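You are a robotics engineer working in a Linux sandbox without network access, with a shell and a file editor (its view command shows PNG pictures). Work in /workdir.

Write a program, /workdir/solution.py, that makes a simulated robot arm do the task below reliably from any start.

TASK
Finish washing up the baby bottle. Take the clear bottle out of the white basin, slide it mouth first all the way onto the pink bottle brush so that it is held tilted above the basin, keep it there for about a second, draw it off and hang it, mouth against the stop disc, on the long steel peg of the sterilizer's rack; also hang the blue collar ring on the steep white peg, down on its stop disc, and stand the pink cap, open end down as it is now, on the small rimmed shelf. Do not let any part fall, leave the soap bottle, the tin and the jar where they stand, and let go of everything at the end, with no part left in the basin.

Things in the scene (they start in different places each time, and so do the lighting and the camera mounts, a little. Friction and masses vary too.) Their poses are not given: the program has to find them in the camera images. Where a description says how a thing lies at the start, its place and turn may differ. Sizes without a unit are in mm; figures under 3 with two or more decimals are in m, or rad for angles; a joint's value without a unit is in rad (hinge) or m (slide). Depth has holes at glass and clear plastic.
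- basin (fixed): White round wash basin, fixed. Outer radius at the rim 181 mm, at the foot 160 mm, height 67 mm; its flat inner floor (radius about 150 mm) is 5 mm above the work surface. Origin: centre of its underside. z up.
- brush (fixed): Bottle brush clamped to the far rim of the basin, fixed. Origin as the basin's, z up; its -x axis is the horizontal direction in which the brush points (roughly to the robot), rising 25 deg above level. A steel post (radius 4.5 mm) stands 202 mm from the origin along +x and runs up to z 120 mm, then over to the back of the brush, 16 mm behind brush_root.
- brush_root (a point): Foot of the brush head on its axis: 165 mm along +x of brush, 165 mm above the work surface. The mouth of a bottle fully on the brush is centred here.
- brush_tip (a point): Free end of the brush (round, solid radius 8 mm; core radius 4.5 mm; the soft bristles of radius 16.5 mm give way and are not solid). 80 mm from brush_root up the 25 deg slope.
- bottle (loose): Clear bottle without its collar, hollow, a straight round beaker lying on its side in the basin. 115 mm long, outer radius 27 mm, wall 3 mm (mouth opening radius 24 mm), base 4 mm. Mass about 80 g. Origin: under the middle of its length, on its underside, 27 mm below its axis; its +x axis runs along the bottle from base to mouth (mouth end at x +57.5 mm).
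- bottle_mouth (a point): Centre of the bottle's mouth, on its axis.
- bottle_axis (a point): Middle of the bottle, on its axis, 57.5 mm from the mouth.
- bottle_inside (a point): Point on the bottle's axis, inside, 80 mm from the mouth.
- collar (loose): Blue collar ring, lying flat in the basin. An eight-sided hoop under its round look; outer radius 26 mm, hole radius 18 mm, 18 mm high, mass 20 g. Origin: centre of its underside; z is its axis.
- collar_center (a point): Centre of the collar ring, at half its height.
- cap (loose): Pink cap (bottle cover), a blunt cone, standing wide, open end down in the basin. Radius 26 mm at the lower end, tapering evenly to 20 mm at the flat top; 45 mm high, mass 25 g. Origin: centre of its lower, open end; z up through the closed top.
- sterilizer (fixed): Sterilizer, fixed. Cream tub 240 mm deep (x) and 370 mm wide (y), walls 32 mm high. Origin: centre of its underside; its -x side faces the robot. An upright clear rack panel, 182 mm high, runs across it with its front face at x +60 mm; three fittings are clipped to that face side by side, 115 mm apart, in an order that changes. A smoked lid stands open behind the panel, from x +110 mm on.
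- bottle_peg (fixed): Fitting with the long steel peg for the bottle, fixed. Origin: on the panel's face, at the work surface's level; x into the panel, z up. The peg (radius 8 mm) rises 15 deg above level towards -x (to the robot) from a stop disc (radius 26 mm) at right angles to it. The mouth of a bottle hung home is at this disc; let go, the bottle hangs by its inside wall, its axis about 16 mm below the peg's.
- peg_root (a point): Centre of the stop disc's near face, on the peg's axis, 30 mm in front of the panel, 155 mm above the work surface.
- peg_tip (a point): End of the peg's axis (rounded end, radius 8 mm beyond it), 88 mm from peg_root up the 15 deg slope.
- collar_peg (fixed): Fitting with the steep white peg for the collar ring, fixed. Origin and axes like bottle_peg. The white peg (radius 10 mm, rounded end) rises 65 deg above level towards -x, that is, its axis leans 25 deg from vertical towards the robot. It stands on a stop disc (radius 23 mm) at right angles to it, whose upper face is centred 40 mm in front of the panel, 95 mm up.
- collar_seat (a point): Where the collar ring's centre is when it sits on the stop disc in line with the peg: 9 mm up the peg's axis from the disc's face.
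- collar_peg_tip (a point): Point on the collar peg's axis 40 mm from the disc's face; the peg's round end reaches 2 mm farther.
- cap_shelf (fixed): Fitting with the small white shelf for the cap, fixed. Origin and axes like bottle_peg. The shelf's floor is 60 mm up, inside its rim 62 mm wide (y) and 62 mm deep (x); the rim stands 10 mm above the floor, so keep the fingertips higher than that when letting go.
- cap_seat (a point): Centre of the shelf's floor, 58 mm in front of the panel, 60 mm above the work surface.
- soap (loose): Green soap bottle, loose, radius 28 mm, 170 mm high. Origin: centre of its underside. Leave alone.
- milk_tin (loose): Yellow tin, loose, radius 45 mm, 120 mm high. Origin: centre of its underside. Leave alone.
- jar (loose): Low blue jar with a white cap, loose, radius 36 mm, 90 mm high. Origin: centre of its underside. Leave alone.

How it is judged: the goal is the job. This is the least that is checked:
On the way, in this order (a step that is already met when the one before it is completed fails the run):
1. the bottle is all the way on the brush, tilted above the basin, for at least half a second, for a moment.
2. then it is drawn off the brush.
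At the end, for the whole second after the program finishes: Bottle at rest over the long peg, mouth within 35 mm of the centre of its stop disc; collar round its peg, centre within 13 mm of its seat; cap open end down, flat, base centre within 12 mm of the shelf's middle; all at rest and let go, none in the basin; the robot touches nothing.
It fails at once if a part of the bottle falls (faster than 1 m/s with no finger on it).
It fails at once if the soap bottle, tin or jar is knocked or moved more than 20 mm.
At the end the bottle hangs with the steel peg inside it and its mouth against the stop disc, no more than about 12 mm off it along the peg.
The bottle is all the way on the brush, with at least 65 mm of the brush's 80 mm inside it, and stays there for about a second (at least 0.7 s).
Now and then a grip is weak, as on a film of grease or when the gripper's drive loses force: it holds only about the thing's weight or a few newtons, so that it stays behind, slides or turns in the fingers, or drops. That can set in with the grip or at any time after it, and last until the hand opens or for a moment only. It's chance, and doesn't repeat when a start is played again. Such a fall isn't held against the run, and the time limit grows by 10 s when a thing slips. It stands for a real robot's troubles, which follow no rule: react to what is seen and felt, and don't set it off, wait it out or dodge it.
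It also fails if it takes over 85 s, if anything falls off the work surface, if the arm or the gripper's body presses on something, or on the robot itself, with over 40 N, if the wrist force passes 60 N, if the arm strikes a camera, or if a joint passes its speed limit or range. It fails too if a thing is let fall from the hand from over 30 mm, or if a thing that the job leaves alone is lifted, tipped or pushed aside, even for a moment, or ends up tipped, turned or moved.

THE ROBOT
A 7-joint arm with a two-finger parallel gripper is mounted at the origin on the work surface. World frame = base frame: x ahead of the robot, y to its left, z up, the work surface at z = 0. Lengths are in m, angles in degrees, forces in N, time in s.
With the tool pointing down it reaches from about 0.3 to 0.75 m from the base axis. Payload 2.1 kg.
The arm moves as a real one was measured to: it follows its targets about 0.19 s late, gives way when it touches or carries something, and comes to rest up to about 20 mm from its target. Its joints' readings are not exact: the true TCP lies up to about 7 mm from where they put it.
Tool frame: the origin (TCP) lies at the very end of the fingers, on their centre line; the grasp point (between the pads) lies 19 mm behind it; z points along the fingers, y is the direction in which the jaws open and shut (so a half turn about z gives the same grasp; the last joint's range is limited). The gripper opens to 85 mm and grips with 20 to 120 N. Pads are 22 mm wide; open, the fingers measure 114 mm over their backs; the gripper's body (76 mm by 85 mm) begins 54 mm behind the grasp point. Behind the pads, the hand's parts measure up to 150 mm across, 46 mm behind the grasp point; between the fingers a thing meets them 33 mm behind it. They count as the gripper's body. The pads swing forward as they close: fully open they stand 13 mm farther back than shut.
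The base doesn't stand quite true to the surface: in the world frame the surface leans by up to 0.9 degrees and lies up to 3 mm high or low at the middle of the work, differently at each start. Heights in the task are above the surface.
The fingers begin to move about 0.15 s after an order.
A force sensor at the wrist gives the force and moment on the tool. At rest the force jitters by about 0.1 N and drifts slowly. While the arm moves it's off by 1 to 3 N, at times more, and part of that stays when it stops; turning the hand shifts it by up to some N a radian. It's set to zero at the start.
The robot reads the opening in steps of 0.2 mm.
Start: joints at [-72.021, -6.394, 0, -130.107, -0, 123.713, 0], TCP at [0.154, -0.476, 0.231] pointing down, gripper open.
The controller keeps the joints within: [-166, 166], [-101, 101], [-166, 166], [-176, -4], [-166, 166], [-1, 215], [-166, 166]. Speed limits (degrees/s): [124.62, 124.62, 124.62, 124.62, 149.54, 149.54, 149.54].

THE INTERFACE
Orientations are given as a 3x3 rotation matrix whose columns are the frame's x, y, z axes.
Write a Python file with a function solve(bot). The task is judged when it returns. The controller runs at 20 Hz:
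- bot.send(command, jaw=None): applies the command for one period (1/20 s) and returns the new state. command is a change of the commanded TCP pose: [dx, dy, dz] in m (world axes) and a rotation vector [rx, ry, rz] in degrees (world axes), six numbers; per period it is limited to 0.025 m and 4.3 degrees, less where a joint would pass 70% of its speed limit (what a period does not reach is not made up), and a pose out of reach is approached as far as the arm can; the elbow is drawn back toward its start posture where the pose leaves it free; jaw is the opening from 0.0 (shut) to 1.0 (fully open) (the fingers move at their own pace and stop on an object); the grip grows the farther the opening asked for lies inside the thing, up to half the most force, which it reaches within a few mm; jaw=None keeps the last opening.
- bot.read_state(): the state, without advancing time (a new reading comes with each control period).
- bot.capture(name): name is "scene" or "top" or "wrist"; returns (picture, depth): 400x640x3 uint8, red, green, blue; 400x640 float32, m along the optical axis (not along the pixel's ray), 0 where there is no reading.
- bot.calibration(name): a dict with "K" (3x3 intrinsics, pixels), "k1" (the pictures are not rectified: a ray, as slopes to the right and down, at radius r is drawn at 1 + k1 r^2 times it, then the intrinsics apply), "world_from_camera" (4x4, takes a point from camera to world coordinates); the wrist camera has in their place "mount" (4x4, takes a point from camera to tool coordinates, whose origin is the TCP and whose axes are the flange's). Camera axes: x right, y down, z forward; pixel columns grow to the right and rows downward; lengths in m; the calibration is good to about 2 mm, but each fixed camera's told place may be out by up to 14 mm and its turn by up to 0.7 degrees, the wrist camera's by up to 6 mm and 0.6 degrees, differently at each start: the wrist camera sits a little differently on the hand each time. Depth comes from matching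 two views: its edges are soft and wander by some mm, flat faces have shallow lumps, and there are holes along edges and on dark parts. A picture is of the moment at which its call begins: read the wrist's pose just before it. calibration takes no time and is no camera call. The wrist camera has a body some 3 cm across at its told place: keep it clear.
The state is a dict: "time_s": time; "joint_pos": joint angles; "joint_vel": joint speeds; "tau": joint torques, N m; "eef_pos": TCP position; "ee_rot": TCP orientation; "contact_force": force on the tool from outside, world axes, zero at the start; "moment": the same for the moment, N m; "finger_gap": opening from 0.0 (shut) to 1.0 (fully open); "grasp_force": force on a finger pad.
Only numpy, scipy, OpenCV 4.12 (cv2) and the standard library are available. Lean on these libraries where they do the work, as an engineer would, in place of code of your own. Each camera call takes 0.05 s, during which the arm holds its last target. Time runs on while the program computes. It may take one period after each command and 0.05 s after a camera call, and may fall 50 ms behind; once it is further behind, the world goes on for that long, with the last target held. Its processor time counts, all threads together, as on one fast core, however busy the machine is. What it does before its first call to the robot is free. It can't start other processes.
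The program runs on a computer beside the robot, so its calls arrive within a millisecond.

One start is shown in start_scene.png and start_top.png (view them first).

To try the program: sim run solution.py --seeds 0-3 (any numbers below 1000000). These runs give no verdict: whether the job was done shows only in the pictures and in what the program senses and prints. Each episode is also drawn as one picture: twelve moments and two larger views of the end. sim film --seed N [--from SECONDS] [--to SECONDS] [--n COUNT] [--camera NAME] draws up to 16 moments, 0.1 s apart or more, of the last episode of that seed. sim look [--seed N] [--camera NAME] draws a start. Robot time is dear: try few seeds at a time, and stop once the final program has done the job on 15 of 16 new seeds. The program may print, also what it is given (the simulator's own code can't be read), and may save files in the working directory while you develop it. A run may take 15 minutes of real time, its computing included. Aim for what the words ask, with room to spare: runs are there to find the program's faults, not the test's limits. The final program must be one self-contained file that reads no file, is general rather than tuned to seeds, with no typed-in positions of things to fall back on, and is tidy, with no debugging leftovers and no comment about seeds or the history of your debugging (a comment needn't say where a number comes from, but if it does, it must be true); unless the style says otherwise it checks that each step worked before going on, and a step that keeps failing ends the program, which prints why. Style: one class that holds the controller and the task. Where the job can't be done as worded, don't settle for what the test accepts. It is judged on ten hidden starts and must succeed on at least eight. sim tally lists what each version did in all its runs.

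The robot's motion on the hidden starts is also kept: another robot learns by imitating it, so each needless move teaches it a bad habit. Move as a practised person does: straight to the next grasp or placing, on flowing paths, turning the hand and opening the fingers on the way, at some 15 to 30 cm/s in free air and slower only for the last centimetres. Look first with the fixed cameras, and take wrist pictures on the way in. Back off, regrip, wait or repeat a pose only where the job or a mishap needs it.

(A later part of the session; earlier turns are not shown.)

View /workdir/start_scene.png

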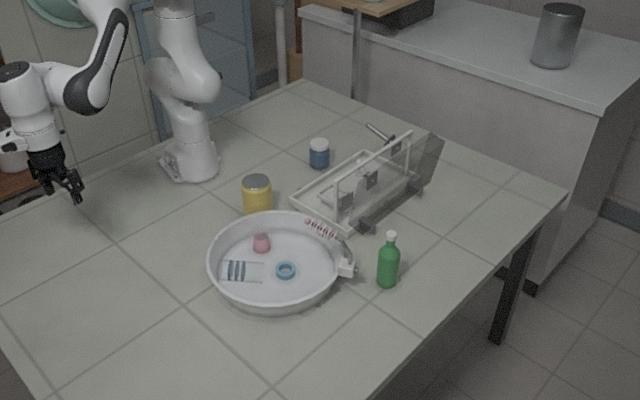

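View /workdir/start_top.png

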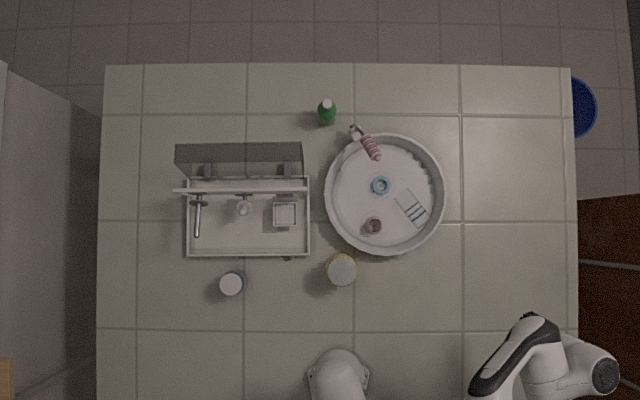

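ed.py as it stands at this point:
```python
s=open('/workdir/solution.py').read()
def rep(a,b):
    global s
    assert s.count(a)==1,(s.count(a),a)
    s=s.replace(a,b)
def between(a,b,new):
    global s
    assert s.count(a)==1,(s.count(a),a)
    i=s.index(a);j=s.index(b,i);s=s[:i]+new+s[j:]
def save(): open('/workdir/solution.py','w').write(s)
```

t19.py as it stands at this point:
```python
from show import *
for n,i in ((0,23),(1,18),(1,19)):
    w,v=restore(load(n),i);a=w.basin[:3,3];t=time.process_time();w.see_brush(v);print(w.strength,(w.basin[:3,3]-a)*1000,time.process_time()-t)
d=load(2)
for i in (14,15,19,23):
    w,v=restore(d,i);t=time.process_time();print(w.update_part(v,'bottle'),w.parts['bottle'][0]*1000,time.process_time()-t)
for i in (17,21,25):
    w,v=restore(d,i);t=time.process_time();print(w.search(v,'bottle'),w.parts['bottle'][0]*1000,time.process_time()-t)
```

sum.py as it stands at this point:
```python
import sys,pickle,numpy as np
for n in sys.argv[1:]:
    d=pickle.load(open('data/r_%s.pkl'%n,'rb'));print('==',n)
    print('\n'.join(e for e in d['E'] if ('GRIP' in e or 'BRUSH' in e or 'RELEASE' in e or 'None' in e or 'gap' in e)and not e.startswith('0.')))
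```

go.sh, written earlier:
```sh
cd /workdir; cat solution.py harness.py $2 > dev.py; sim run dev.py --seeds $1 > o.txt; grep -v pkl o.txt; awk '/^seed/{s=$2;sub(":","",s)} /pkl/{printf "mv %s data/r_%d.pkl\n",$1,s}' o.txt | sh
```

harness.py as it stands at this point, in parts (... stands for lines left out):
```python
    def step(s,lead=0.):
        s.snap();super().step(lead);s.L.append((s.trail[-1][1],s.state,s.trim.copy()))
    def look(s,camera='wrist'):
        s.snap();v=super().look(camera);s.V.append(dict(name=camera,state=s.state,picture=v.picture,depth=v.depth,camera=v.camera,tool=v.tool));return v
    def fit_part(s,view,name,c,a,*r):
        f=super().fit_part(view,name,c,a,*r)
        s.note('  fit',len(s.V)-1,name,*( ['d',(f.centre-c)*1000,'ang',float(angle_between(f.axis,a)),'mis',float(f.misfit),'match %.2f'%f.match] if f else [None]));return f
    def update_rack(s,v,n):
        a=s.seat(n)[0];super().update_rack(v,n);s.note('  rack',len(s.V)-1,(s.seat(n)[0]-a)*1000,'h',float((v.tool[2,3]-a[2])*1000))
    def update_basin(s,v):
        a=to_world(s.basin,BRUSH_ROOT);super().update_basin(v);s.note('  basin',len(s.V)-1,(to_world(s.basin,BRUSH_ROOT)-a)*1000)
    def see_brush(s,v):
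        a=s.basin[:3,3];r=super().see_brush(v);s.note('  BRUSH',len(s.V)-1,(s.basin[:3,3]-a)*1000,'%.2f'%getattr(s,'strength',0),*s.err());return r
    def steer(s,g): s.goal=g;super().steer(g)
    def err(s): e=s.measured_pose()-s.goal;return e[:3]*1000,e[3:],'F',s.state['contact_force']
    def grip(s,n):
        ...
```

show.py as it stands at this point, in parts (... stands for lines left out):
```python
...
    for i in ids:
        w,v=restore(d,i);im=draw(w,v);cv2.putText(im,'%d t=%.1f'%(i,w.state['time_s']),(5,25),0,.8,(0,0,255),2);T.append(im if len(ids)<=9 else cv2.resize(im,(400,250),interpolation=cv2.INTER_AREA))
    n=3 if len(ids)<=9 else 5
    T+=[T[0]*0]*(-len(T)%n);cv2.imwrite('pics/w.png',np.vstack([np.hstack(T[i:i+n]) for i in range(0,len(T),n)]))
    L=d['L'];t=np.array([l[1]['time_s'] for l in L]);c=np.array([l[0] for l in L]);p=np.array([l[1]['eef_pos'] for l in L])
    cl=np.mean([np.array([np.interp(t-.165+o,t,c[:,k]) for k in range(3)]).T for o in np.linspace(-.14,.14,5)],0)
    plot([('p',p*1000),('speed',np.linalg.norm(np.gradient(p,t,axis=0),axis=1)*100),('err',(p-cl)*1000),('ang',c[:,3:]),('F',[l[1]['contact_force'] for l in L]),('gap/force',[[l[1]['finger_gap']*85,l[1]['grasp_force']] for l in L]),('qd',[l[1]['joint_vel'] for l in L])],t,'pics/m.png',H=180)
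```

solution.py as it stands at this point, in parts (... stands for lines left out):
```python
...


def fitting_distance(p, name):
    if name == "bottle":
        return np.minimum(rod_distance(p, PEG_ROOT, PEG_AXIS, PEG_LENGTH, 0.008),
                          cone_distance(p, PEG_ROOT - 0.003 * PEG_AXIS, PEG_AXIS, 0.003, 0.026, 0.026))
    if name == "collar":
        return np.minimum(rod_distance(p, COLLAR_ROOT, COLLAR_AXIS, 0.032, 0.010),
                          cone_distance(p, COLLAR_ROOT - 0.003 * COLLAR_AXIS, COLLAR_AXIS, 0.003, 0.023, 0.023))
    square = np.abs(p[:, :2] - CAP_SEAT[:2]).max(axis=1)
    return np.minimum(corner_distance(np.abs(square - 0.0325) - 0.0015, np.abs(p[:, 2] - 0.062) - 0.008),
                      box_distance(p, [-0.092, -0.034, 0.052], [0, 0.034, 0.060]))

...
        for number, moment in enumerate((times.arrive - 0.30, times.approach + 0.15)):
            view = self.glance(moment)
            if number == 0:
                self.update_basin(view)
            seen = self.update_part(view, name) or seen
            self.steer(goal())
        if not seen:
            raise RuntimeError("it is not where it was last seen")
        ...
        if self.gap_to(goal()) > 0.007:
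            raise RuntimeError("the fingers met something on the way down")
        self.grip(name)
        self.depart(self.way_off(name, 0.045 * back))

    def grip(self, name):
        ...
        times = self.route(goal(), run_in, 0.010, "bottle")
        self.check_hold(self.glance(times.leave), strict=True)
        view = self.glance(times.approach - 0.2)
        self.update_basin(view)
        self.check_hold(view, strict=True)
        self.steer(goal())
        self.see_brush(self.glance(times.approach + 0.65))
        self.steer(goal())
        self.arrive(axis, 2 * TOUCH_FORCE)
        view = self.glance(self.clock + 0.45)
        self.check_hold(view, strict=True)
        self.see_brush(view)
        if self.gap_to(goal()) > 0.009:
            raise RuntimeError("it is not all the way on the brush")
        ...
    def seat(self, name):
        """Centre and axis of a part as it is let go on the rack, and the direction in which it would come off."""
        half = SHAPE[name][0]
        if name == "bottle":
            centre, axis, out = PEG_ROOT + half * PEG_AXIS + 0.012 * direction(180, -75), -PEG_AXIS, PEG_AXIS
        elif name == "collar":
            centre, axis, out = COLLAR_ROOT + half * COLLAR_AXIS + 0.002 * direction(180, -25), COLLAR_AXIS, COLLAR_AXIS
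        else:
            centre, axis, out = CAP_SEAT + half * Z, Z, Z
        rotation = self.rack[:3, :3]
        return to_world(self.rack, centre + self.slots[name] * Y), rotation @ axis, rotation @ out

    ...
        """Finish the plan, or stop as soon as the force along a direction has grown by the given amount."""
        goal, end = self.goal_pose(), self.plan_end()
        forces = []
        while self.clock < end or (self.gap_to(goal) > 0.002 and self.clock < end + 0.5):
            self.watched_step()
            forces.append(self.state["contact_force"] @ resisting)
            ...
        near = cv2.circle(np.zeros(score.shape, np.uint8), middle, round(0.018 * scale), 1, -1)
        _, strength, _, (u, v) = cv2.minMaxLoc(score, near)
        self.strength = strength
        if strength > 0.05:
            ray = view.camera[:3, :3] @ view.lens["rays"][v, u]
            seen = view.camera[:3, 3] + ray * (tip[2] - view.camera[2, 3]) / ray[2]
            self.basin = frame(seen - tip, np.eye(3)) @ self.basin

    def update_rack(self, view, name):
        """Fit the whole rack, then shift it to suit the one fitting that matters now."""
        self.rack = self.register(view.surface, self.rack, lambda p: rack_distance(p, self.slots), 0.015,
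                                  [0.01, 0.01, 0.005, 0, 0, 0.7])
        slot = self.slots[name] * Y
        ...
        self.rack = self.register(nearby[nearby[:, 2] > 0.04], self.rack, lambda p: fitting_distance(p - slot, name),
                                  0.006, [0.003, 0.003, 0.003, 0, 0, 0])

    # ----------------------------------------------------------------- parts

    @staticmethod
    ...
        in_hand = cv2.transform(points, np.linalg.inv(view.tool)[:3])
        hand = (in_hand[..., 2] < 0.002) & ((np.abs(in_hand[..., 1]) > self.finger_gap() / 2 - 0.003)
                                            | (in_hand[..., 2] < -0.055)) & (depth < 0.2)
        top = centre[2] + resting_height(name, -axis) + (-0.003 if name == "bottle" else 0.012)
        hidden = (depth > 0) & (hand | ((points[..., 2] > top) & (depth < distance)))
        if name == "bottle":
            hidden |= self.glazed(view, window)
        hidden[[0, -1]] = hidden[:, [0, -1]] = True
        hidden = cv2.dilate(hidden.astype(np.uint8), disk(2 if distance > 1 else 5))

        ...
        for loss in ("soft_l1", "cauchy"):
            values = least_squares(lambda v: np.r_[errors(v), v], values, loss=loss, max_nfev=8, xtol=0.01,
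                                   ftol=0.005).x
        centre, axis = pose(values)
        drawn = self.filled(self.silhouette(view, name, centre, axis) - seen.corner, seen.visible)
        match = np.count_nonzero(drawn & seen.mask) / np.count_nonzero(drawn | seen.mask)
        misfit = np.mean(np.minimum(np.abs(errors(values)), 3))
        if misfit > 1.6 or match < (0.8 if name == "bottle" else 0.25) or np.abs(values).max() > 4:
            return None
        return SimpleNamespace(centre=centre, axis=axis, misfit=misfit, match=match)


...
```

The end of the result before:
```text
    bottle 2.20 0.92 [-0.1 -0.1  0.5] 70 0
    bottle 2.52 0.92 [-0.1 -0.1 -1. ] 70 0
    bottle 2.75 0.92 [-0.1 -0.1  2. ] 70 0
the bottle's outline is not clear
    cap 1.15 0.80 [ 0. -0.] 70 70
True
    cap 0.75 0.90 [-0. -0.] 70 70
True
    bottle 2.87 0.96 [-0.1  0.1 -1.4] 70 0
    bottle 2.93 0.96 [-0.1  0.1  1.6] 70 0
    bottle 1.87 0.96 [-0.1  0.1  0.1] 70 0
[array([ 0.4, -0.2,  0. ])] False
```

```bash
cd /workdir; export OMP_NUM_THREADS=1 OPENBLAS_NUM_THREADS=1; python3 - <<'E'
from ed import *
rep('''        centre, axis = pose(values)
        drawn = self.filled(self.silhouette(view, name, centre, axis) - seen.corner, seen.visible)''','''        fitted = pose(values)
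        drawn = self.filled(self.silhouette(view, name, *fitted) - seen.corner, seen.visible)''')
rep('SimpleNamespace(centre=centre, axis=axis, misfit=misfit, match=match)','SimpleNamespace(centre=fitted[0], axis=fitted[1], misfit=misfit, match=match)')
rep('strength > 0.05','strength > 0.08')
save()
s=open('harness.py').read()
s=s.replace("picture=v.picture,depth=v.depth,","picture=v.picture,depth=v.depth,").replace("V=w.V,","V=w.V[:36],")
open('harness.py','w').write(s)
E
cat > reg.py <<'E'
from show import *
import re
for n in sys.argv[1:]:
    d=load(n);o=[];seen=set()
    for e in d['E']:
        m=re.search(r'fit (\d+) (\w+)',e)
        if not m or m[1] in seen or int(m[1])<2 or int(m[1])>=len(d['V']):continue
        seen.add(m[1]);w,v=restore(d,int(m[1]));name=m[2];F=[];fp=w.fit_part
        w.fit_part=lambda *a:(F.append(fp(*a)),F[-1])[1]
        try:
            if w.held:w.held.as_gripped=w.held.centre,w.held.axis;w.check_hold(v);k='h'
            elif np.linalg.norm(w.parts[name][0]-w.seat(name)[0])<.03:k='S%d'%w.see_at_seat(v,name)
            else:w.update_part(v,name);k='u'
        except RuntimeError: k='ERR'
        o.append('%s%s:%s '%(m[1],name[:2],k)+('%.1f/%.2f'%(F[0].misfit,F[0].match) if F[0] else 'NONE'))
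    print(n,' | '.join(o))
E
python3 off.py | wc -l; python3 reg.py 0 1 2; python3 t19.py
```

```text
16
0 2co:u 0.8/0.71 | 3co:u 0.5/0.70 | 4co:u 0.5/0.70 | 5co:h 0.7/0.68 | 6co:h 0.6/0.67 | 7co:h 0.7/0.66 | 8co:h 0.7/0.68 | 9co:S1 0.6/0.62 | 10ca:u 1.0/0.77 | 11ca:u 0.8/0.85 | 12ca:u 0.7/0.80 | 13ca:h 0.4/0.56 | 14ca:h 0.5/0.72 | 15ca:h 0.4/0.66 | 16ca:h 0.3/0.55 | 17ca:S1 0.5/0.60 | 18bo:u 0.3/0.97 | 19bo:u 0.3/0.97 | 20bo:u 0.2/0.98 | 21bo:h 0.3/0.99 | 22bo:h 0.3/0.99 | 23bo:h 0.3/0.99 | 24bo:h 0.3/0.99 | 25bo:h 0.3/0.99 | 26bo:h 0.3/0.99 | 27bo:h 0.3/0.99 | 28bo:S1 0.1/0.99
1 2co:u 0.5/0.72 | 3co:u 0.5/0.65 | 4co:h 0.8/0.66 | 5co:h 0.7/0.63 | 6co:h 0.7/0.64 | 7co:S1 0.6/0.55 | 8ca:u 1.1/0.76 | 9ca:u 0.8/0.81 | 10ca:h 0.4/0.46 | 11ca:h 0.4/0.46 | 12ca:h 0.4/0.46 | 13ca:S1 0.5/0.67 | 14bo:u 0.3/0.97 | 15bo:u 0.4/0.97 | 16bo:h 0.4/0.99 | 17bo:h 0.4/0.99 | 18bo:h 0.4/0.99 | 19bo:h 0.4/0.99 | 20bo:h 0.3/0.99 | 21bo:h 0.3/0.99 | 22bo:S1 0.2/0.99
2 2co:u 0.6/0.71 | 3co:u 0.5/0.64 | 4co:h 0.5/0.65 | 5co:h 1.0/0.57 | 6co:h 0.8/0.59 | 7co:S1 0.7/0.55 | 8ca:u 1.2/0.80 | 9ca:u 0.7/0.90 | 10ca:h 0.3/0.45 | 11ca:h 0.3/0.44 | 12ca:h 0.3/0.42 | 13ca:S1 0.7/0.69 | 14bo:u 0.3/0.97 | 15bo:u 0.3/0.95 | 16bo:u NONE | 17bo:u 0.3/0.96 | 18bo:u 0.4/0.96 | 19bo:u 0.2/0.95 | 20bo:u NONE | 21bo:u 0.3/0.96 | 22bo:u 0.4/0.96 | 23bo:u 0.2/0.93 | 24bo:u NONE | 25bo:u NONE | 26bo:u NONE | 27bo:u NONE
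0.19154341518878937 [-4.2  1.5  0. ] 0.005933291999999979
0.18397071957588196 [-5.2 11.3  0. ] 0.003860761999999962
0.050656747072935104 [0. 0. 0.] 0.0030189910000000264
True [ 429.6 -147.1   32.4] 0.017670987000000027
True [ 429.2 -146.8   30.7] 0.012776354999999961
True [ 429.2 -146.9   30.7] 0.013343065000000043
True [ 429.  -146.9   30.7] 0.013417404999999993
True [ 427.9 -152.6   29.5] 0.07002250700000001
True [ 427.7 -152.3   29.3] 0.07933754100000001
True [ 427.7 -152.3   29.3] 0.07553843900000001
```

```bash
cd /workdir; export OMP_NUM_THREADS=1 OPENBLAS_NUM_THREADS=1; python3 - <<'E'
from ed import *
rep('''        misfit = np.mean(np.minimum(np.abs(errors(values)), 3))
''','''        outline_error, depth_error = np.split(np.minimum(np.abs(errors(values)), 3), [len(seen.border)])
        misfit = (outline_error.mean() + np.median(depth_error)) / 2 if len(depth_error) else outline_error.mean()
''')
rep('else 0.25) or','else 0.15) or')
save()
E
python3 off.py | wc -l && python3 reg.py 0 | cut -c1-400 && sh go.sh 2-5; python3 sum.py 2 3 4 5; python3 show.py 2
```

View /workdir/pics/m.png

```text
16
0 2co:u 0.7/0.71 | 3co:u 0.5/0.70 | 4co:u 0.5/0.70 | 5co:h 0.7/0.68 | 6co:h 0.6/0.67 | 7co:h 0.7/0.66 | 8co:h 0.6/0.68 | 9co:S1 0.5/0.62 | 10ca:u 1.0/0.77 | 11ca:u 0.7/0.85 | 12ca:u 0.6/0.80 | 13ca:h 0.3/0.56 | 14ca:h 0.4/0.72 | 15ca:h 0.4/0.66 | 16ca:h 0.3/0.55 | 17ca:S1 0.4/0.60 | 18bo:u 0.3/0.97 | 19bo:u 0.3/0.97 | 20bo:u 0.2/0.98 | 21bo:h 0.3/0.99 | 22bo:h 0.3/0.99 | 23bo:h 0.3/0.99 | 24bo:h 0
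seed 2: ran (34.78 s, 0.12 s of it while the program computed)
  peaks (forces smoothed over 0.04 s; joint_speed as a share of its limit): {'wrist_N': 8.96, 'joint_speed': 0.41}
  printed:
    22.7 s, bottle: it is not seen where it was in the fingers
    Done: the bottle is brushed, and bottle, collar and cap are on the rack.
seed 3: ran (32.07 s, 0.12 s of it while the program computed)
  peaks (forces smoothed over 0.04 s; joint_speed as a share of its limit): {'wrist_N': 8.95, 'joint_speed': 0.49}
  printed:
    Done: the bottle is brushed, and bottle, collar and cap are on the rack.
seed 4: ran (32.47 s, 0.07 s of it while the program computed)
  peaks (forces smoothed over 0.04 s; joint_speed as a share of its limit): {'wrist_N': 13.26, 'joint_speed': 0.48}
  printed:
    Done: the bottle is brushed, and bottle, collar and cap are on the rack.
seed 5: ran (32.3 s, 0.15 s of it while the program computed)
  peaks (forces smoothed over 0.04 s; joint_speed as a share of its limit): {'wrist_N': 9.61, 'joint_speed': 0.37}
  printed:
    Done: the bottle is brushed, and bottle, collar and cap are on the rack.
seed 2 drawn, picture: /workdir/pics/film_37_2.png
seed 3 drawn, picture: /workdir/pics/film_37_3.png
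seed 4 drawn, picture: /workdir/pics/film_37_4.png
seed 5 drawn, picture: /workdir/pics/film_37_5.png
4 run
== 2
3.33 GRIP collar [17.9 -8.   0. ] err [ 0.7 -0.1  0.3] [0.3 0.  0. ] F [0.  0.4 0.2]
3.73  gap 50.6 force 62.2 [-1.1 -0.  -5.9]
8.38 RELEASE err [0.2 2.3 2.2] [-0.1  0.3  0. ] F [-4.  -0.5  4.9] [-0.2 -0.  -6.8] 98.1
12.88 GRIP cap [-34.5   0.    0. ] err [ 0.4 -1.5 -0.1] [ 0.  -0.  -0.1] F [-0.2  0.4  0.1]
13.28  gap 44.1 force 60.5 [-1.7  0.  -7.9]
17.57 RELEASE err [1.9 1.1 2.5] [-0.   0.4 -0.1] F [-1.3  0.5  4.7] [ -0.4   0.  -10.4] 90.5
21.82 GRIP bottle [-56.6  20.    0. ] err [ 0.8  1.  -1.1] [-0.  -0.   0.1] F [ 0.4 -0.4  0.1]
22.18  gap 52.6 force 62.8 [  4.8   0.  -12.6]
22.73   fit 16 bottle None
23.02   fit 17 bottle None
26.23   BRUSH 20 [0. 0. 0.] 0.02 [-27.3   6.8  13.5] [ 0.5 -0.1 -0. ] F [-0.5  0.8 -1.4]
27.23   BRUSH 21 [-5.3 -2.6  0. ] 0.19 [ 0.5  0.7 -0.4] [ 0.1 -0.1  0.4] F [ 0.3  0.2 -1.4]
32.12 RELEASE err [-1.9  0.5 -1.2] [ 0.  -0.3 -0.1] F [-2.7  0.9 -0.7] [  8.1   0.  -11.3] -20.4
== 3
3.87 GRIP collar [15.4 -8.   0. ] err [ 2.4 -1.2  0.1] [-0.  -0.  -0.2] F [-1.2  0.  -0.4]
4.27  gap 50.9 force 62.3 [-2.3 -0.  -4.8]
8.67 RELEASE err [-1.8  1.4  2.3] [-0.1 -0.   0.1] F [-4.4 -1.7  4.4] [-1.9  0.  -7.5] 99.4
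12.92 GRIP cap [18.3  0.   0. ] err [-0.1 -1.2 -0.4] [ 0.1 -0.2 -0.2] F [-0.3  0.  -0.8]
13.32  gap 44.3 force 60.5 [-1.3 -0.  -7.7]
17.52 RELEASE err [1.8 1.3 3.1] [-0.1  0.3 -0.1] F [-1.7 -0.2  4.1] [  0.2  -0.  -10.6] 92.1
21.52 GRIP bottle [22.3 20.   0. ] err [ 0.5 -1.  -1.6] [ 0.1 -0.1 -0. ] F [-0.7  0.2 -0.8]
21.87  gap 52.8 force 62.8 [  4.3  -0.  -14.5]
24.47   BRUSH 18 [0. 0. 0.] 0.04 [-27.1  -7.8  11.4] [-0.2 -0.5 -0.1] F [-0.9 -0.2 -0.9]
25.42   BRUSH 19 [-3.5  0.5  0. ] 0.16 [ 0.9 -0.2 -1. ] [-0.  -0.  -0.2] F [-0.7  0.1 -1.1]
29.42 RELEASE err [-5.6 -1.6 -0.7] [-0.1 -0.2  0.1] F [-4.5 -1.5  1.6] [  5.4   0.  -16.1] -18.8
== 4
3.38 GRIP collar [ 6.3 -8.   0. ] err [ 1.3 -0.1  0.4] [ 0.3 -0.  -0. ] F [2.5 0.1 0.1]
3.77  gap 48.6 force 63.8 [-1.9 -0.  -5.6]
7.33 RELEASE err [-0.5  0.7  1.5] [-0.  -0.1  0.2] F [-1.9 -2.1  4.1] [-1.8 -0.  -7.4] 97.7
10.88 GRIP cap [ 8. 10.  0.] err [ 0.4 -1.3 -0.3] [ 0.1 -0.1 -0.1] F [ 1.7 -0.2 -0. ]
11.32  gap 43.8 force 60.4 [-2.3 -0.  -7.9]
16.02 RELEASE err [1.8 1.9 1.9] [-0.2  0.4  0.1] F [ 0.8 -1.3  4. ] [-0.6 -0.  -9.1] 80.5
20.77 GRIP bottle [-11.4  20.    0. ] err [ 1.  -0.8 -1.5] [ 0.1  0.1 -0. ] F [ 1.1 -0.4  0.2]
21.12  gap 52.8 force 62.7 [  5.1   0.  -13. ]
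23.88   BRUSH 18 [0. 0. 0.] 0.02 [-25.6  -7.3  12. ] [ 0.4 -0.3  0. ] F [ 2.4 -0.4 -0.2]
24.88   BRUSH 19 [-3.8  0.   0. ] 0.09 [-0.1  0.7 -0.7] [ 0.  -0.2  0.4] F [ 1.9 -0.3 -0.8]
29.88 RELEASE err [-1.   0.8 -1. ] [-0.2  0.   0. ] F [ 2.3 -0.7 -0.4] [  5.7   0.  -10.6] -21.7
== 5
3.76 GRIP collar [-14.6  -8.    0. ] err [1.2 1.  0. ] [ 0.1 -0.   0.1] F [-0.4 -1.3 -0.3]
4.16  gap 48.8 force 64.0 [-1.9  0.  -5.5]
8.06 RELEASE err [-1.1  0.8  2.3] [-0.1  0.1  0. ] F [-11.   -6.4  13.6] [-1.3 -0.  -8.2] 98.6
12.71 GRIP cap [8.9 0.  0. ] err [-0.5 -1.4 -0.3] [ 0.1 -0.2 -0.2] F [-0.9 -1.4 -0.4]
13.11  gap 44.1 force 60.5 [-1.3 -0.  -7.5]
17.16 RELEASE err [0.5 0.6 2.5] [-0.2  0.1 -0.1] F [-1.5 -1.9  4.2] [ 0.7  0.  -9.7] 91.5
21.16 GRIP bottle [-29.9  20.    0. ] err [ 1.   1.  -1.2] [ 0.2  0.  -0. ] F [-0.4 -0.5  0. ]
21.51  gap 52.8 force 62.7 [  3.8  -0.  -13.7]
24.41   BRUSH 18 [0. 0. 0.] 0.02 [-30.5  -0.2  13.9] [ 0.4 -0.3  0. ] F [-0.1 -1.  -0.4]
25.46   BRUSH 19 [-3.6 -2.7  0. ] 0.20 [-0.   0.9 -0.4] [ 0.1 -0.2  0.4] F [-0.5 -1.1 -0.7]
29.61 RELEASE err [-3.8 -0.5 -0.9] [-0.  -0.1  0.1] F [-6.4 -3.4  1.5] [  3.2  -0.  -15. ] -20.4
0.05   fit 1 bottle d [-1.2 -0.1  0. ] ang 56.9 mis 0.4 match 0.93
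0.05   fit 1 bottle d [-1.5  0.5  0. ] ang 63.4 mis 0.4 match 0.92
0.05   fit 1 bottle d [-1.5  0.5  0. ] ang 3.4 mis 0.4 match 0.92
0.05 route 0 ms
1.82   basin 2 [-7.6 -8.8  0.7]
1.82   fit 2 collar d [-1.  -1.1  0. ] ang 0.0 mis 0.5 match 0.68
2.67   fit 3 collar d [ 0.8 -1.3  0. ] ang 0.0 mis 0.5 match 0.64
3.33 GRIP collar [17.9 -8.   0. ] err [ 0.7 -0.1  0.3] [0.3 0.  0. ] F [0.  0.4 0.2]
3.73  gap 50.6 force 62.2 [-1.1 -0.  -5.9]
3.73 route 8 ms
4.28   fit 4 collar d [1.2 0.4 0.9] ang 1.3 mis 0.6 match 0.61
6.78   rack 5 [0.3 6.4 7.2] h 145.4
6.78   fit 5 collar d [-0.1 -0.  -0.2] ang 0.4 mis 0.9 match 0.59
7.42   rack 6 [ 1.2  2.5 -0.7] h 60.7
7.42   fit 6 collar d [-0.1 -0.   0.1] ang 0.7 mis 0.7 match 0.60
8.38 halt
8.38 RELEASE err [0.2 2.3 2.2] [-0.1  0.3  0. ] F [-4.  -0.5  4.9] [-0.2 -0.  -6.8] 98.1
9.07   fit 7 collar d [-4.7 -0.2 -2.3] ang 2.0 mis 0.6 match 0.54
9.07 route 16 ms
11.38   basin 8 [3.1 2.7 0.5]
11.38   fit 8 cap d [ 7.7 -0.9  0. ] ang 0.0 mis 1.0 match 0.83
12.22   fit 9 cap d [-1.8  0.7  0. ] ang 0.0 mis 0.8 match 0.91
12.88 GRIP cap [-34.5   0.    0. ] err [ 0.4 -1.5 -0.1] [ 0.  -0.  -0.1] F [-0.2  0.4  0.1]
13.28  gap 44.1 force 60.5 [-1.7  0.  -7.9]
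13.28 route 22 ms
13.82   fit 10 cap d [ 1.  -0.7  1.7] ang 1.3 mis 0.3 match 0.45
15.72   rack 11 [ 0.5 -4.1  0. ] h 166.4
15.72   fit 11 cap d [-0. -0.  1.] ang 0.1 mis 0.3 match 0.44
16.48   rack 12 [-1.8  0.5 -1.8] h 48.7
16.48   fit 12 cap d [ 0.1  0.  -0.2] ang 0.5 mis 0.3 match 0.44
17.57 halt
17.57 RELEASE err [1.9 1.1 2.5] [-0.   0.4 -0.1] F [-1.3  0.5  4.7] [ -0.4   0.  -10.4] 90.5
18.27   fit 13 cap d [ 2.4  1.2 -0.3] ang 2.5 mis 0.7 match 0.66
18.27 route 8 ms
19.93   basin 14 [2.5 0.9 0.4]
19.93   fit 14 bottle d [4.9 5.2 0. ] ang 0.4 mis 0.4 match 0.97
20.77   fit 15 bottle d [-3.9  1.7  0. ] ang 0.1 mis 0.4 match 0.90
21.82 GRIP bottle [-56.6  20.    0. ] err [ 0.8  1.  -1.1] [-0.  -0.   0.1] F [ 0.4 -0.4  0.1]
22.18  gap 52.6 force 62.8 [  4.8   0.  -12.6]
22.18 route 0 ms
22.73   fit 16 bottle None
23.02   fit 17 bottle d [ 1.9 -2.9  0.1] ang 0.1 mis 0.5 match 0.98
23.02   fit 17 bottle d [ 2.  -2.9  0.1] ang 34.9 mis 0.6 match 0.98
23.02   fit 17 bottle d [ 1.9 -2.9  0.1] ang 35.0 mis 0.5 match 0.98
23.02   fit 17 bottle d [-0.5  0.6 11.3] ang 0.1 mis 0.6 match 0.98
23.02   fit 17 bottle None
23.02   fit 17 bottle d [-0.5  0.6 11.3] ang 35.1 mis 0.6 match 0.98
23.02 route 4 ms
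23.38   fit 18 bottle d [ 0.3 -0.4  0.2] ang 0.1 mis 0.8 match 0.98
25.38   basin 19 [-3.3 -1.7 -0.4]
25.38   fit 19 bottle d [-0.5  0.2 -0.1] ang 0.1 mis 0.5 match 0.98
26.23   BRUSH 20 [0. 0. 0.] 0.02 [-27.3   6.8  13.5] [ 0.5 -0.1 -0. ] F [-0.5  0.8 -1.4]
27.23   fit 21 bottle d [-0.   0.  -0.2] ang 0.1 mis 0.5 match 0.98
27.23   BRUSH 21 [-5.3 -2.6  0. ] 0.19 [ 0.5  0.7 -0.4] [ 0.1 -0.1  0.4] F [ 0.3  0.2 -1.4]
27.57 route 0 ms
28.57   fit 22 bottle d [-0.  0. -0.] ang 0.2 mis 0.5 match 0.98
29.68   rack 23 [-1.4 -2.8 -0.5] h 62.1
29.68   fit 23 bottle d [-0.   0.   0.2] ang 0.3 mis 0.5 match 0.98
30.27   rack 24 [1.5 3.1 4.5] h 42.5
30.27   fit 24 bottle d [0. 0. 0.] ang 0.2 mis 0.5 match 0.98
32.12 RELEASE err [-1.9  0.5 -1.2] [ 0.  -0.3 -0.1] F [-2.7  0.9 -0.7] [  8.1   0.  -11.3] -20.4
32.83   fit 25 bottle d [ -0.5  -1.9 -10.8] ang 1.0 mis 0.2 match 0.98
```

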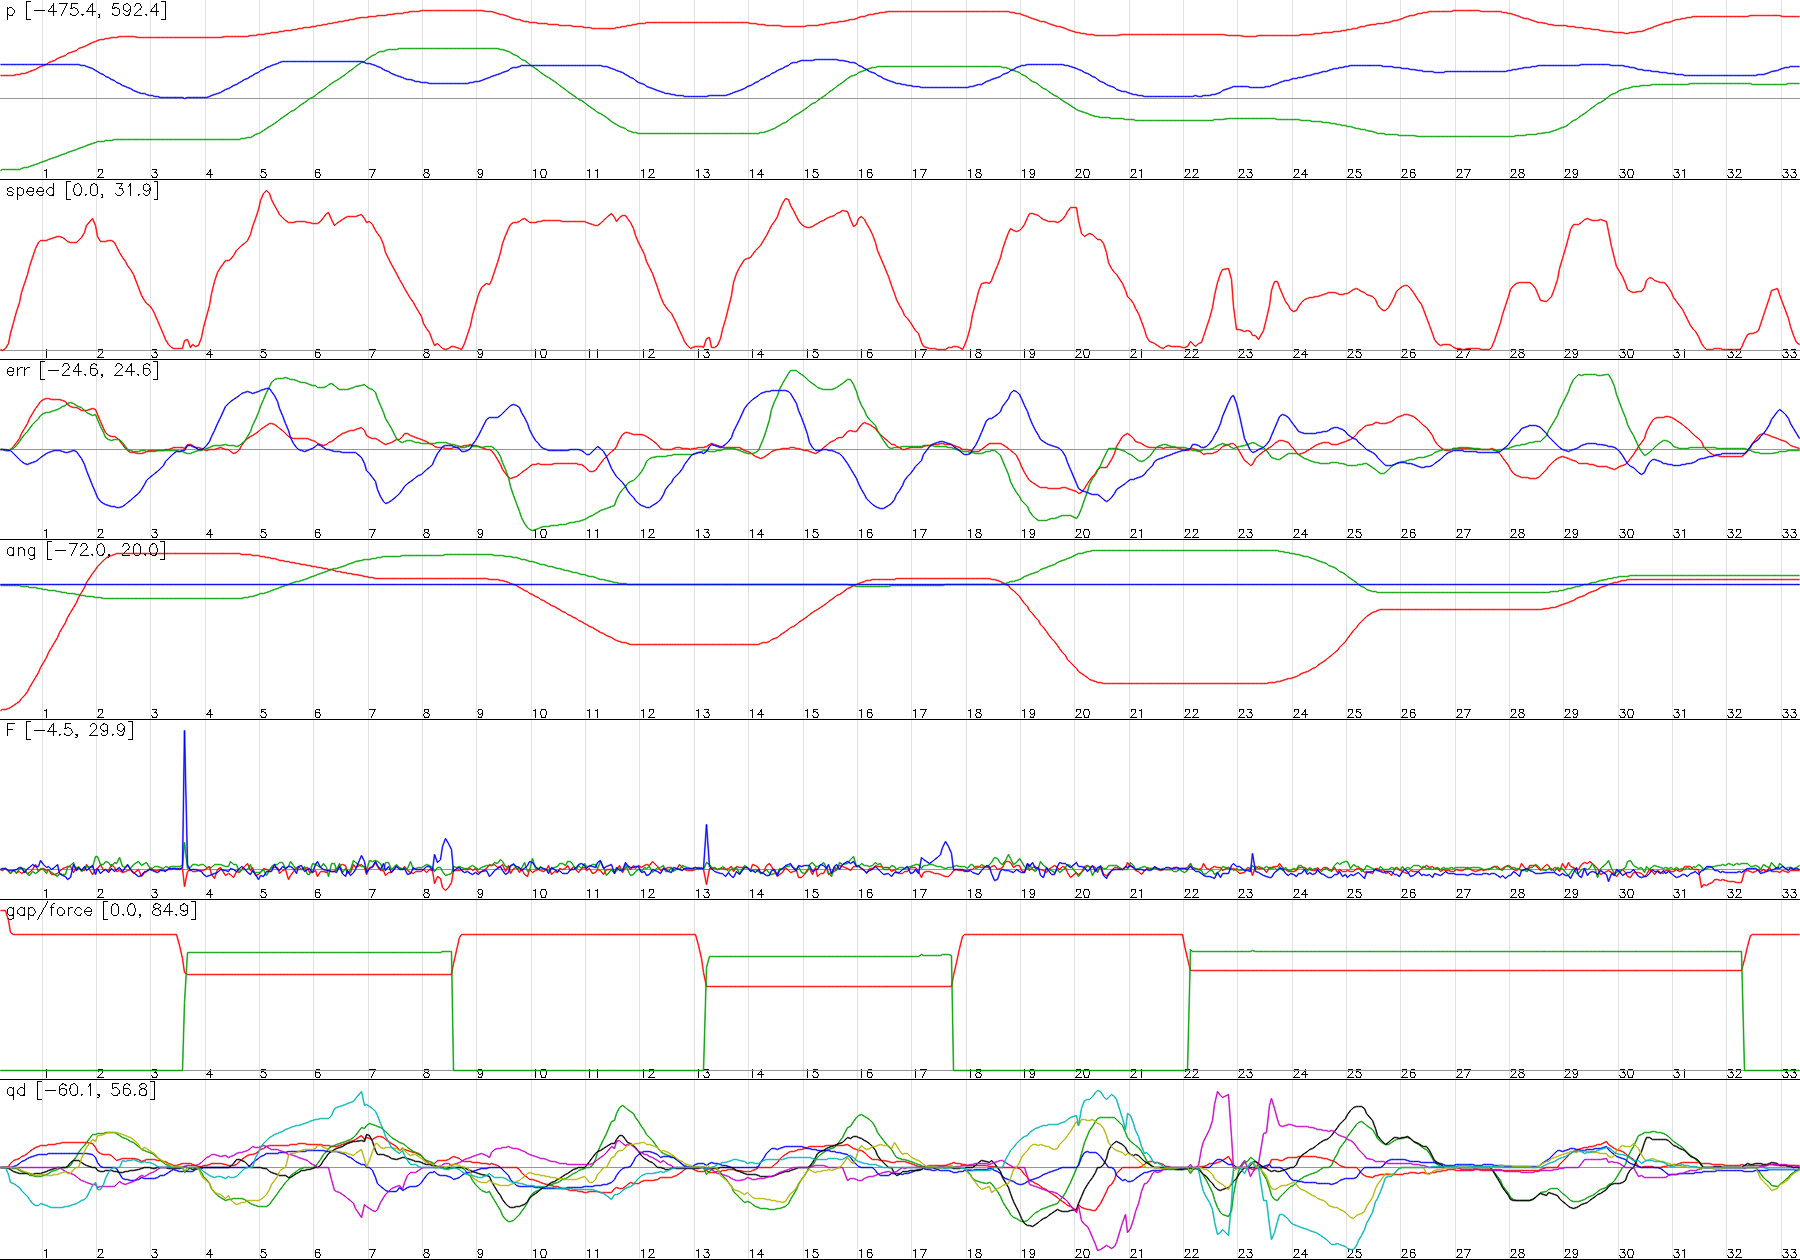

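```bash
cd /workdir; export OMP_NUM_THREADS=1 OPENBLAS_NUM_THREADS=1; sed -i 's/t-.165+o/t-.08+o/; s/linspace(-.14,.14,5)/linspace(-.01,.01,3)/' show.py; cat > t21.py <<'E'
from show import *
T=[]
for n,i in ((2,16),(2,23),(2,24),(2,20),(2,21),(2,25),(4,18),(4,19),(3,19)):
    d=load(n);w,v=restore(d,i);im=draw(w,v)
    if (n,i)==(2,16):
        c,a=(S.to_world(v.tool,w.held.centre),v.tool[:3,:3]@w.held.axis);o=w.observe(v,'bottle',c,a);im[v.depth==0]//=2
        for p in o.border:cv2.circle(im,tuple(map(int,p)),2,(255,0,255),-1)
    if (n,i) in ((2,23),(2,24)):
        L=S.to_local(w.rack,v.surface);k=abs(S.rack_distance(L,w.slots))<.015;k2=(abs(S.fitting_distance(L-w.slots['bottle']*S.Y,'bottle'))<.006)
        for p in w.project(v.lens,v.camera,v.surface[k&(L[:,2]>.02)]):cv2.circle(im,tuple(map(int,p)),0,(255,0,255),-1)
        print(k.sum(),k2.sum())
    T.append(im)
cv2.imwrite('pics/w.png',np.vstack([np.hstack(T[i:i+3]) for i in (0,3,6)]))
E
python3 t21.py; for n in 3 4 5; do python3 show.py $n | grep -E "rack|basin" | tr '\n' ' '; echo; python3 show.py $n | tail -1; done; python3 t21.py
```

View /workdir/pics/w.png

```text
12365 317
11359 0
1.82   basin 2 [-0.2  6.9 -3.2] 7.27   rack 5 [0.  4.7 6.3] h 146.6 7.92   rack 6 [-0.   1.4 -0.2] h 61.1 11.42   basin 8 [3.  2.1 1.2] 15.57   rack 11 [-0.6 -3.7  0.3] h 165.9 16.27   rack 12 [ 0.3  1.  -0.5] h 49.8 20.02   basin 14 [0.4 1.9 1.3] 23.62   basin 17 [-2.  -2.2 -1.1] 27.72   rack 21 [ 1.3 -2.2  0.6] h 57.4 28.32   rack 22 [-0.5  3.2  0.1] h 34.7 
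30.12   fit 23 bottle d [-3.1 -1.7 -6.1] ang 1.9 mis 0.2 match 0.98
1.88   basin 2 [ 8.3 -8.1  8.5] 5.92   rack 5 [-4.   1.1 -1.7] h 57.6 6.53   rack 6 [ 2.5  0.5 -0.1] h 49.5 9.53   basin 8 [-2.2 -3.4 -1.7] 14.22   rack 11 [3.9 0.2 1.1] h 168.7 14.93   rack 12 [-1.3  1.2 -0.6] h 61.0 19.02   basin 14 [-0.8  5.6  2.2] 23.02   basin 17 [ 6.  -0.5 -0.7] 27.98   rack 21 [-1.3 -2.   0.5] h 65.5 28.57   rack 22 [0.1 2.6 2.1] h 41.4 
30.57   fit 23 bottle d [ 0.9 -1.6 -8.2] ang 0.6 mis 0.2 match 0.98
2.26   basin 2 [ 1.6 -4.1 -1.2] 6.66   rack 5 [-4.8  0.2  9.5] h 145.9 7.31   rack 6 [-0.1  1.6 -0.1] h 59.9 11.21   basin 8 [ 1.   1.2 -0.9] 15.71   rack 11 [ 1.6 -2.4 -1.7] h 167.8 16.41   rack 12 [-1.8 -0.6 -0.5] h 56.7 19.56   basin 14 [3.  1.2 1.7] 23.56   basin 17 [-2.9 -0.8 -0.5] 27.86   rack 21 [-0.2 -2.2 -1.8] h 55.8 28.46   rack 22 [ 3.1 -2.2  4.9] h 35.7 
30.31   fit 23 bottle d [-3.7  3.5 -9.1] ang 0.5 mis 0.2 match 0.99
12365 317
11359 0
```

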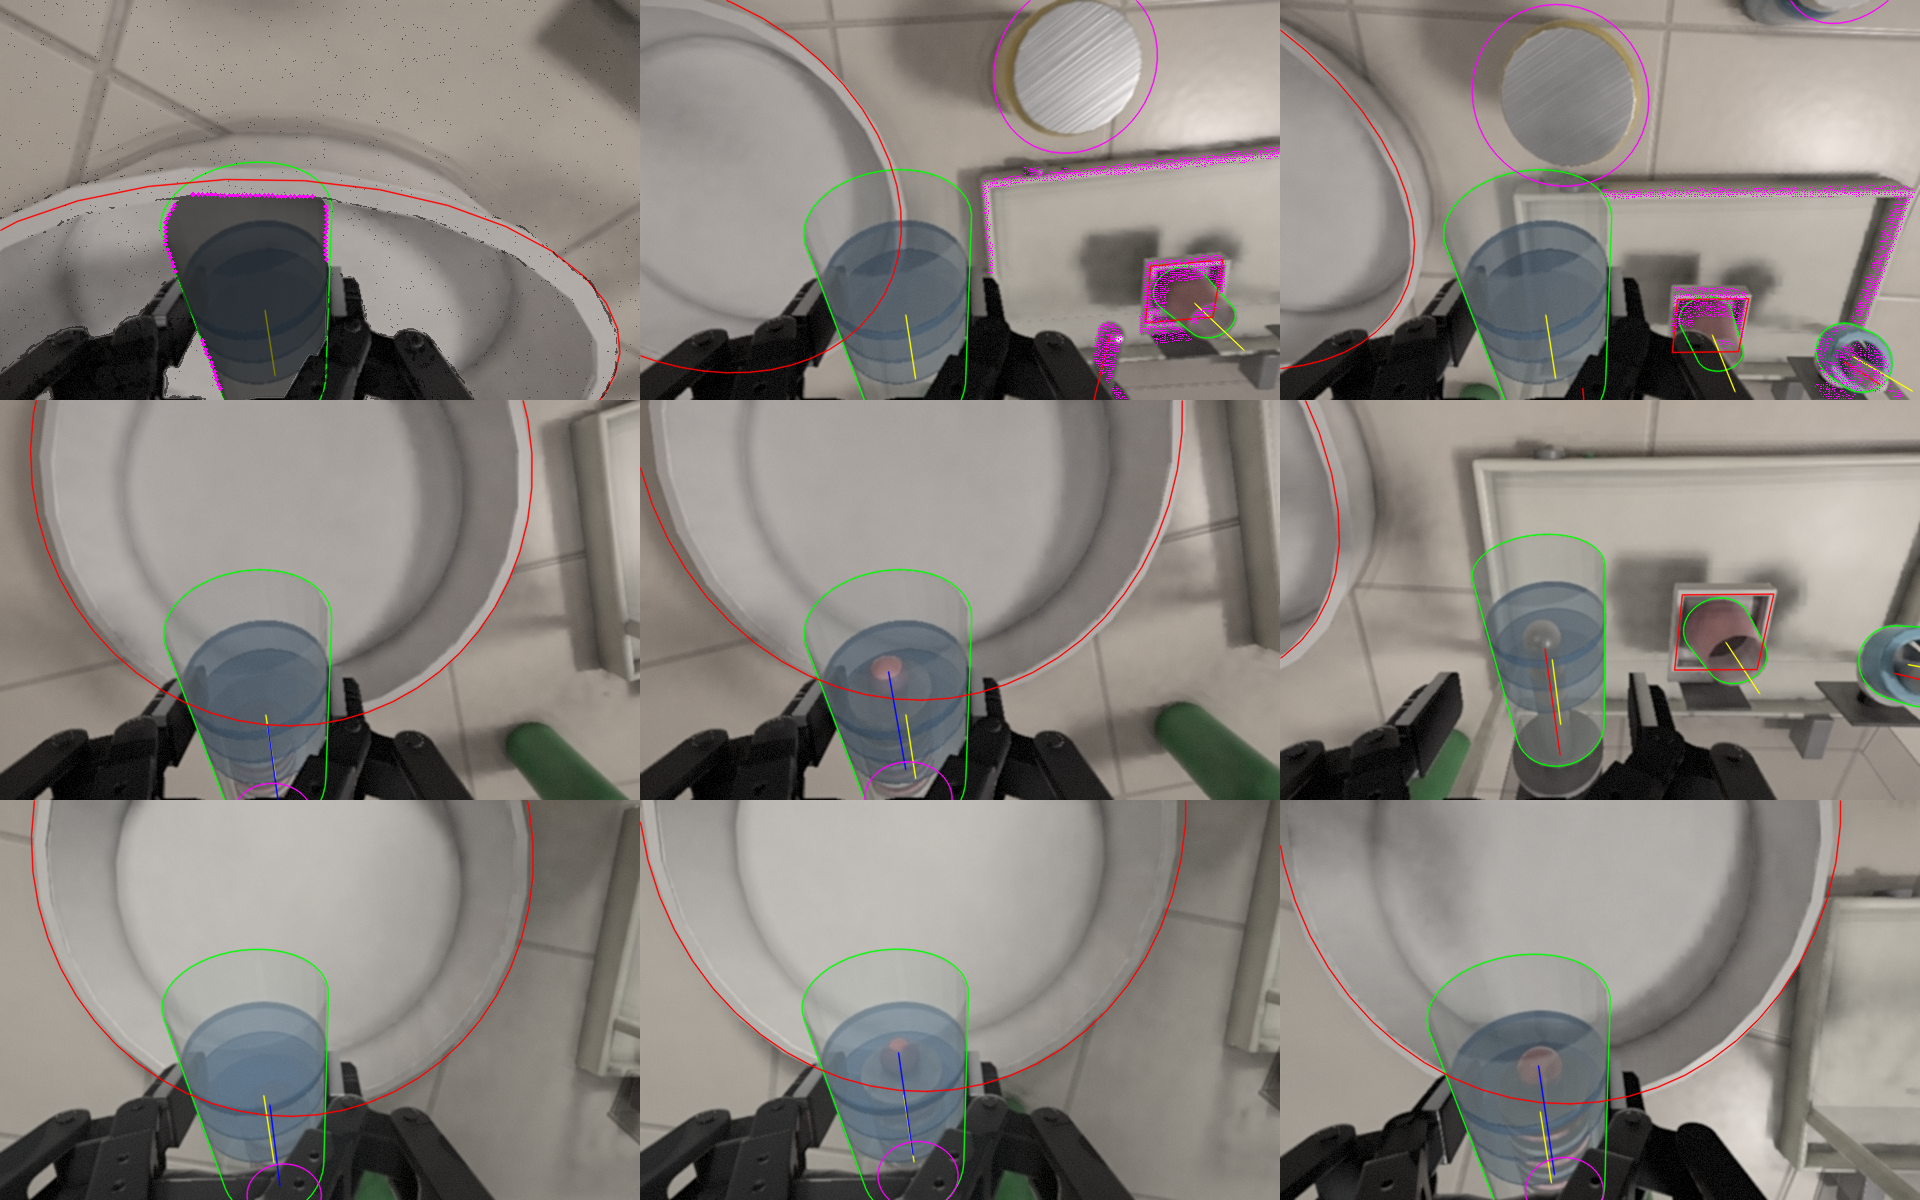

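```bash
cd /workdir; export OMP_NUM_THREADS=1 OPENBLAS_NUM_THREADS=1; python3 - <<'E'
from ed import *
import ed
i=ed.s.index('    def see_brush(');j=ed.s.index('    def update_rack(');sb=ed.s[i:j]
h=open('harness.py').read()
a=h.index('    def see_brush');b=h.index('    def steer(')
sb=sb.replace('def see_brush(','def tip(').replace('self.basin = frame(seen - tip, np.eye(3)) @ self.basin',"self.note('  BRUSH tip',(seen-tip)@self.basin[:3,:3]*1000,'%.2f'%strength,*self.err())")
h=h[:a]+sb+h[b:]
h=h.replace("s.note('  basin',len(s.V)-1,(to_world(s.basin,BRUSH_ROOT)-a)*1000)","s.note('  basin',len(s.V)-1,(to_world(s.basin,BRUSH_ROOT)-a)*1000)\n        if s.held and not s.strokes: s.tip(v)")
h=h.replace("    def halt(","""    def see_at_seat(s,v,n):
        r=super().see_at_seat(v,n);c,a=s.parts[n];h=s.seat(n);s.note('SEAT',n,r,(c-h[0])@s.rack[:3,:3]*1000,'out',float((c-h[0])@h[2]*1000),'ang',float(angle_between(a,h[1])));return r
    def halt(""")
open('harness.py','w').write(h)
between('    def see_brush(','    def update_rack(','')
rep('''        self.see_brush(self.glance(times.approach + 0.65))
        self.steer(goal())
''','')
rep('''        self.check_hold(view, strict=True)
        self.see_brush(view)
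''','''        self.update_basin(view)
        self.check_hold(view, strict=True)
''')
rep('self.way_off(name, 0.045 * back)','self.way_off(name, 0.045 * Z)')
rep('''        top = centre[2] + resting_height(name, -axis) + (-0.003 if name == "bottle" else 0.012)
        hidden = (depth > 0) & (hand | ((points[..., 2] > top) & (depth < distance)))
        if name == "bottle":
            hidden |= self.glazed(view, window)
''','''        if name == "bottle":
            along = np.clip((points - centre) @ axis, -SHAPE[name][0], SHAPE[name][0])
            in_front = depth < distance + along * (axis @ view.camera[:3, 2])
            hidden = ((depth > 0) & (hand | in_front)) | self.glazed(view, window)
        else:
            in_front = (points[..., 2] > centre[2] + resting_height(name, -axis) + 0.012) & (depth < distance)
            hidden = (depth > 0) & (hand | in_front)
''')
between('        self.rack = self.register(view.surface, self.rack','    # ----------------------------------------------------------------- parts','''        points = view.surface[to_local(self.rack, view.surface)[:, 2] > 0.004]
        for other, pose in self.parts.items():
            points = points[part_distance(points, other, *pose) > 0.005]
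        self.rack = self.register(points, self.rack, lambda p: rack_distance(p, self.slots), 0.015,
                                  [0.01, 0.01, 0.005, 0.5, 0.5, 0.7])
        slot = self.slots[name] * Y
        nearby = points[(np.abs(to_local(self.rack, points)[:, 1] - slot[1]) < 0.045) & (points[:, 2] > 0.04)]
        if name != "bottle":
            self.rack = self.register(nearby, self.rack, lambda p: fitting_distance(p - slot, name), 0.006,
                                      [0.003, 0.003, 0.003, 0, 0, 0])

''')
rep('''        while self.clock < end or (self.gap_to(goal) > 0.002 and self.clock < end + 0.5):''','''        while self.clock < end or (self.gap_to(goal) > 0.004 and self.clock < end + 0.3):''')
save()
E
cat > t22.py <<'E'
from show import *
import re
for n in sys.argv[1:]:
    d=load(n);ids=[int(m[1]) for e in d['E'] for m in [re.search(r'rack (\d+)',e)] if m];last=len(d['V'])-1
    w0,v=restore(d,last);bott=w0.parts['bottle'][0];rack=d['V'][ids[0]-1]['rack'];o=[]
    for i in ids+[last]:
        w,v=restore(d,i);w.rack=rack;nm=w.held.name if w.held else 'bottle';t=time.process_time();w.update_rack(v,nm);t=time.process_time()-t;rack=w.rack
        o.append('%s %s %.0fms'%(nm[:3],(bott-w.seat('bottle')[0])@rack[:3,:3]*1000,t*1000))
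    print(n,' | '.join(o))
E
python3 t22.py 2 3 4 5; python3 reg.py 2 3 4 5; python3 off.py | wc -l
```

```text
2 col [-0.1 -1.7 -3.2] 34ms | col [ 0.3 -1.3 -2. ] 21ms | cap [-0.3  0.3 -5.9] 29ms | cap [ 2.1 -0.  -3.8] 25ms | bot [ 1.5  1.1 -7.6] 20ms | bot [ 1.4 -0.2 -7.1] 17ms | bot [ 0.1  0.3 -5.5] 18ms
3 col [-1.8 -1.2 -4.4] 32ms | col [-0.5 -2.6 -4.1] 18ms | cap [-0.1  0.1 -4.9] 25ms | cap [ 1.4 -0.3 -4.5] 20ms | bot [ 2.   1.1 -5.9] 16ms | bot [ 0.7 -1.5 -6.5] 17ms | bot [ 0.1 -0.4 -5.1] 17ms
4 col [ 2.4 -0.2 -5.6] 23ms | col [ 1.4  0.3 -5.3] 19ms | cap [-1.6  1.1 -5.6] 22ms | cap [ 0.7 -1.  -5.2] 22ms | bot [ 1.6  1.  -7.9] 19ms | bot [ 1.8 -1.1 -8.1] 16ms | bot [ 0.8 -0.5 -6.2] 19ms
5 col [ 2.1 -1.8 -3. ] 33ms | col [ 0.6 -1.3 -1.5] 21ms | cap [-0.7  0.8 -3.9] 21ms | cap [ 1.7  0.6 -3. ] 19ms | bot [ 0.2  1.4 -5.2] 16ms | bot [ 0.1 -0.7 -5.1] 16ms | bot [-0.5  0.3 -4.1] 15ms
2 2co:u 0.6/0.68 | 3co:u 0.5/0.64 | 4co:h 0.6/0.61 | 5co:h 0.9/0.58 | 6co:h 0.7/0.60 | 7co:S1 0.6/0.54 | 8ca:u 1.0/0.84 | 9ca:u 0.8/0.91 | 10ca:h 0.3/0.45 | 11ca:h 0.3/0.44 | 12ca:h 0.3/0.44 | 13ca:S1 0.7/0.66 | 14bo:u 0.4/0.97 | 15bo:u 0.3/0.98 | 16bo:h 0.7/0.98 | 17bo:h 0.5/0.98 | 18bo:h 0.8/0.98 | 19bo:h 0.5/0.98 | 21bo:h 0.5/0.98 | 22bo:h 0.5/0.98 | 23bo:h 0.5/0.98 | 24bo:h 0.5/0.98 | 25bo:S1 0.2/0.98
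3 2co:u 0.5/0.69 | 3co:u 0.5/0.66 | 4co:h 0.7/0.58 | 5co:h 0.7/0.59 | 6co:h 0.8/0.60 | 7co:S1 0.5/0.61 | 8ca:u 0.7/0.91 | 9ca:u 0.9/0.87 | 10ca:h 0.4/0.41 | 11ca:h 0.3/0.42 | 12ca:h 0.4/0.41 | 13ca:S1 0.6/0.78 | 14bo:u 0.3/0.98 | 15bo:u 0.3/0.98 | 16bo:h 0.3/0.99 | 17bo:h 0.4/0.99 | 19bo:h 0.4/0.99 | 20bo:h 0.3/0.99 | 21bo:h 0.4/0.99 | 22bo:h 0.4/0.98 | 23bo:S1 0.2/0.98
4 2co:u 0.4/0.73 | 3co:u 0.4/0.66 | 4co:h 0.7/0.61 | 5co:h 0.7/0.58 | 6co:h 0.8/0.58 | 7co:S1 0.5/0.50 | 8ca:u 0.9/0.79 | 9ca:u 0.8/0.72 | 10ca:h 0.3/0.56 | 11ca:h 0.3/0.56 | 12ca:h 0.3/0.55 | 13ca:S1 0.6/0.68 | 14bo:u 0.5/0.97 | 15bo:u 0.5/0.97 | 16bo:h 0.3/0.99 | 17bo:h 0.3/0.99 | 19bo:h 0.3/0.99 | 20bo:h 0.3/0.99 | 21bo:h 0.3/0.98 | 22bo:h 0.4/0.98 | 23bo:S1 0.2/0.98
5 2co:u 0.6/0.65 | 3co:u 0.5/0.65 | 4co:h 0.7/0.60 | 5co:h 0.9/0.55 | 6co:h 0.8/0.57 | 7co:S1 0.5/0.54 | 8ca:u 0.7/0.84 | 9ca:u 0.6/0.89 | 10ca:h 0.3/0.44 | 11ca:h 0.4/0.44 | 12ca:h 0.3/0.42 | 13ca:S1 0.6/0.86 | 14bo:u 0.4/0.96 | 15bo:u 0.3/0.98 | 16bo:h 0.4/0.98 | 17bo:h 0.4/0.98 | 19bo:h 0.4/0.98 | 20bo:h 0.4/0.98 | 21bo:h 0.4/0.99 | 22bo:h 0.4/0.98 | 23bo:S1 0.2/0.99
16
```

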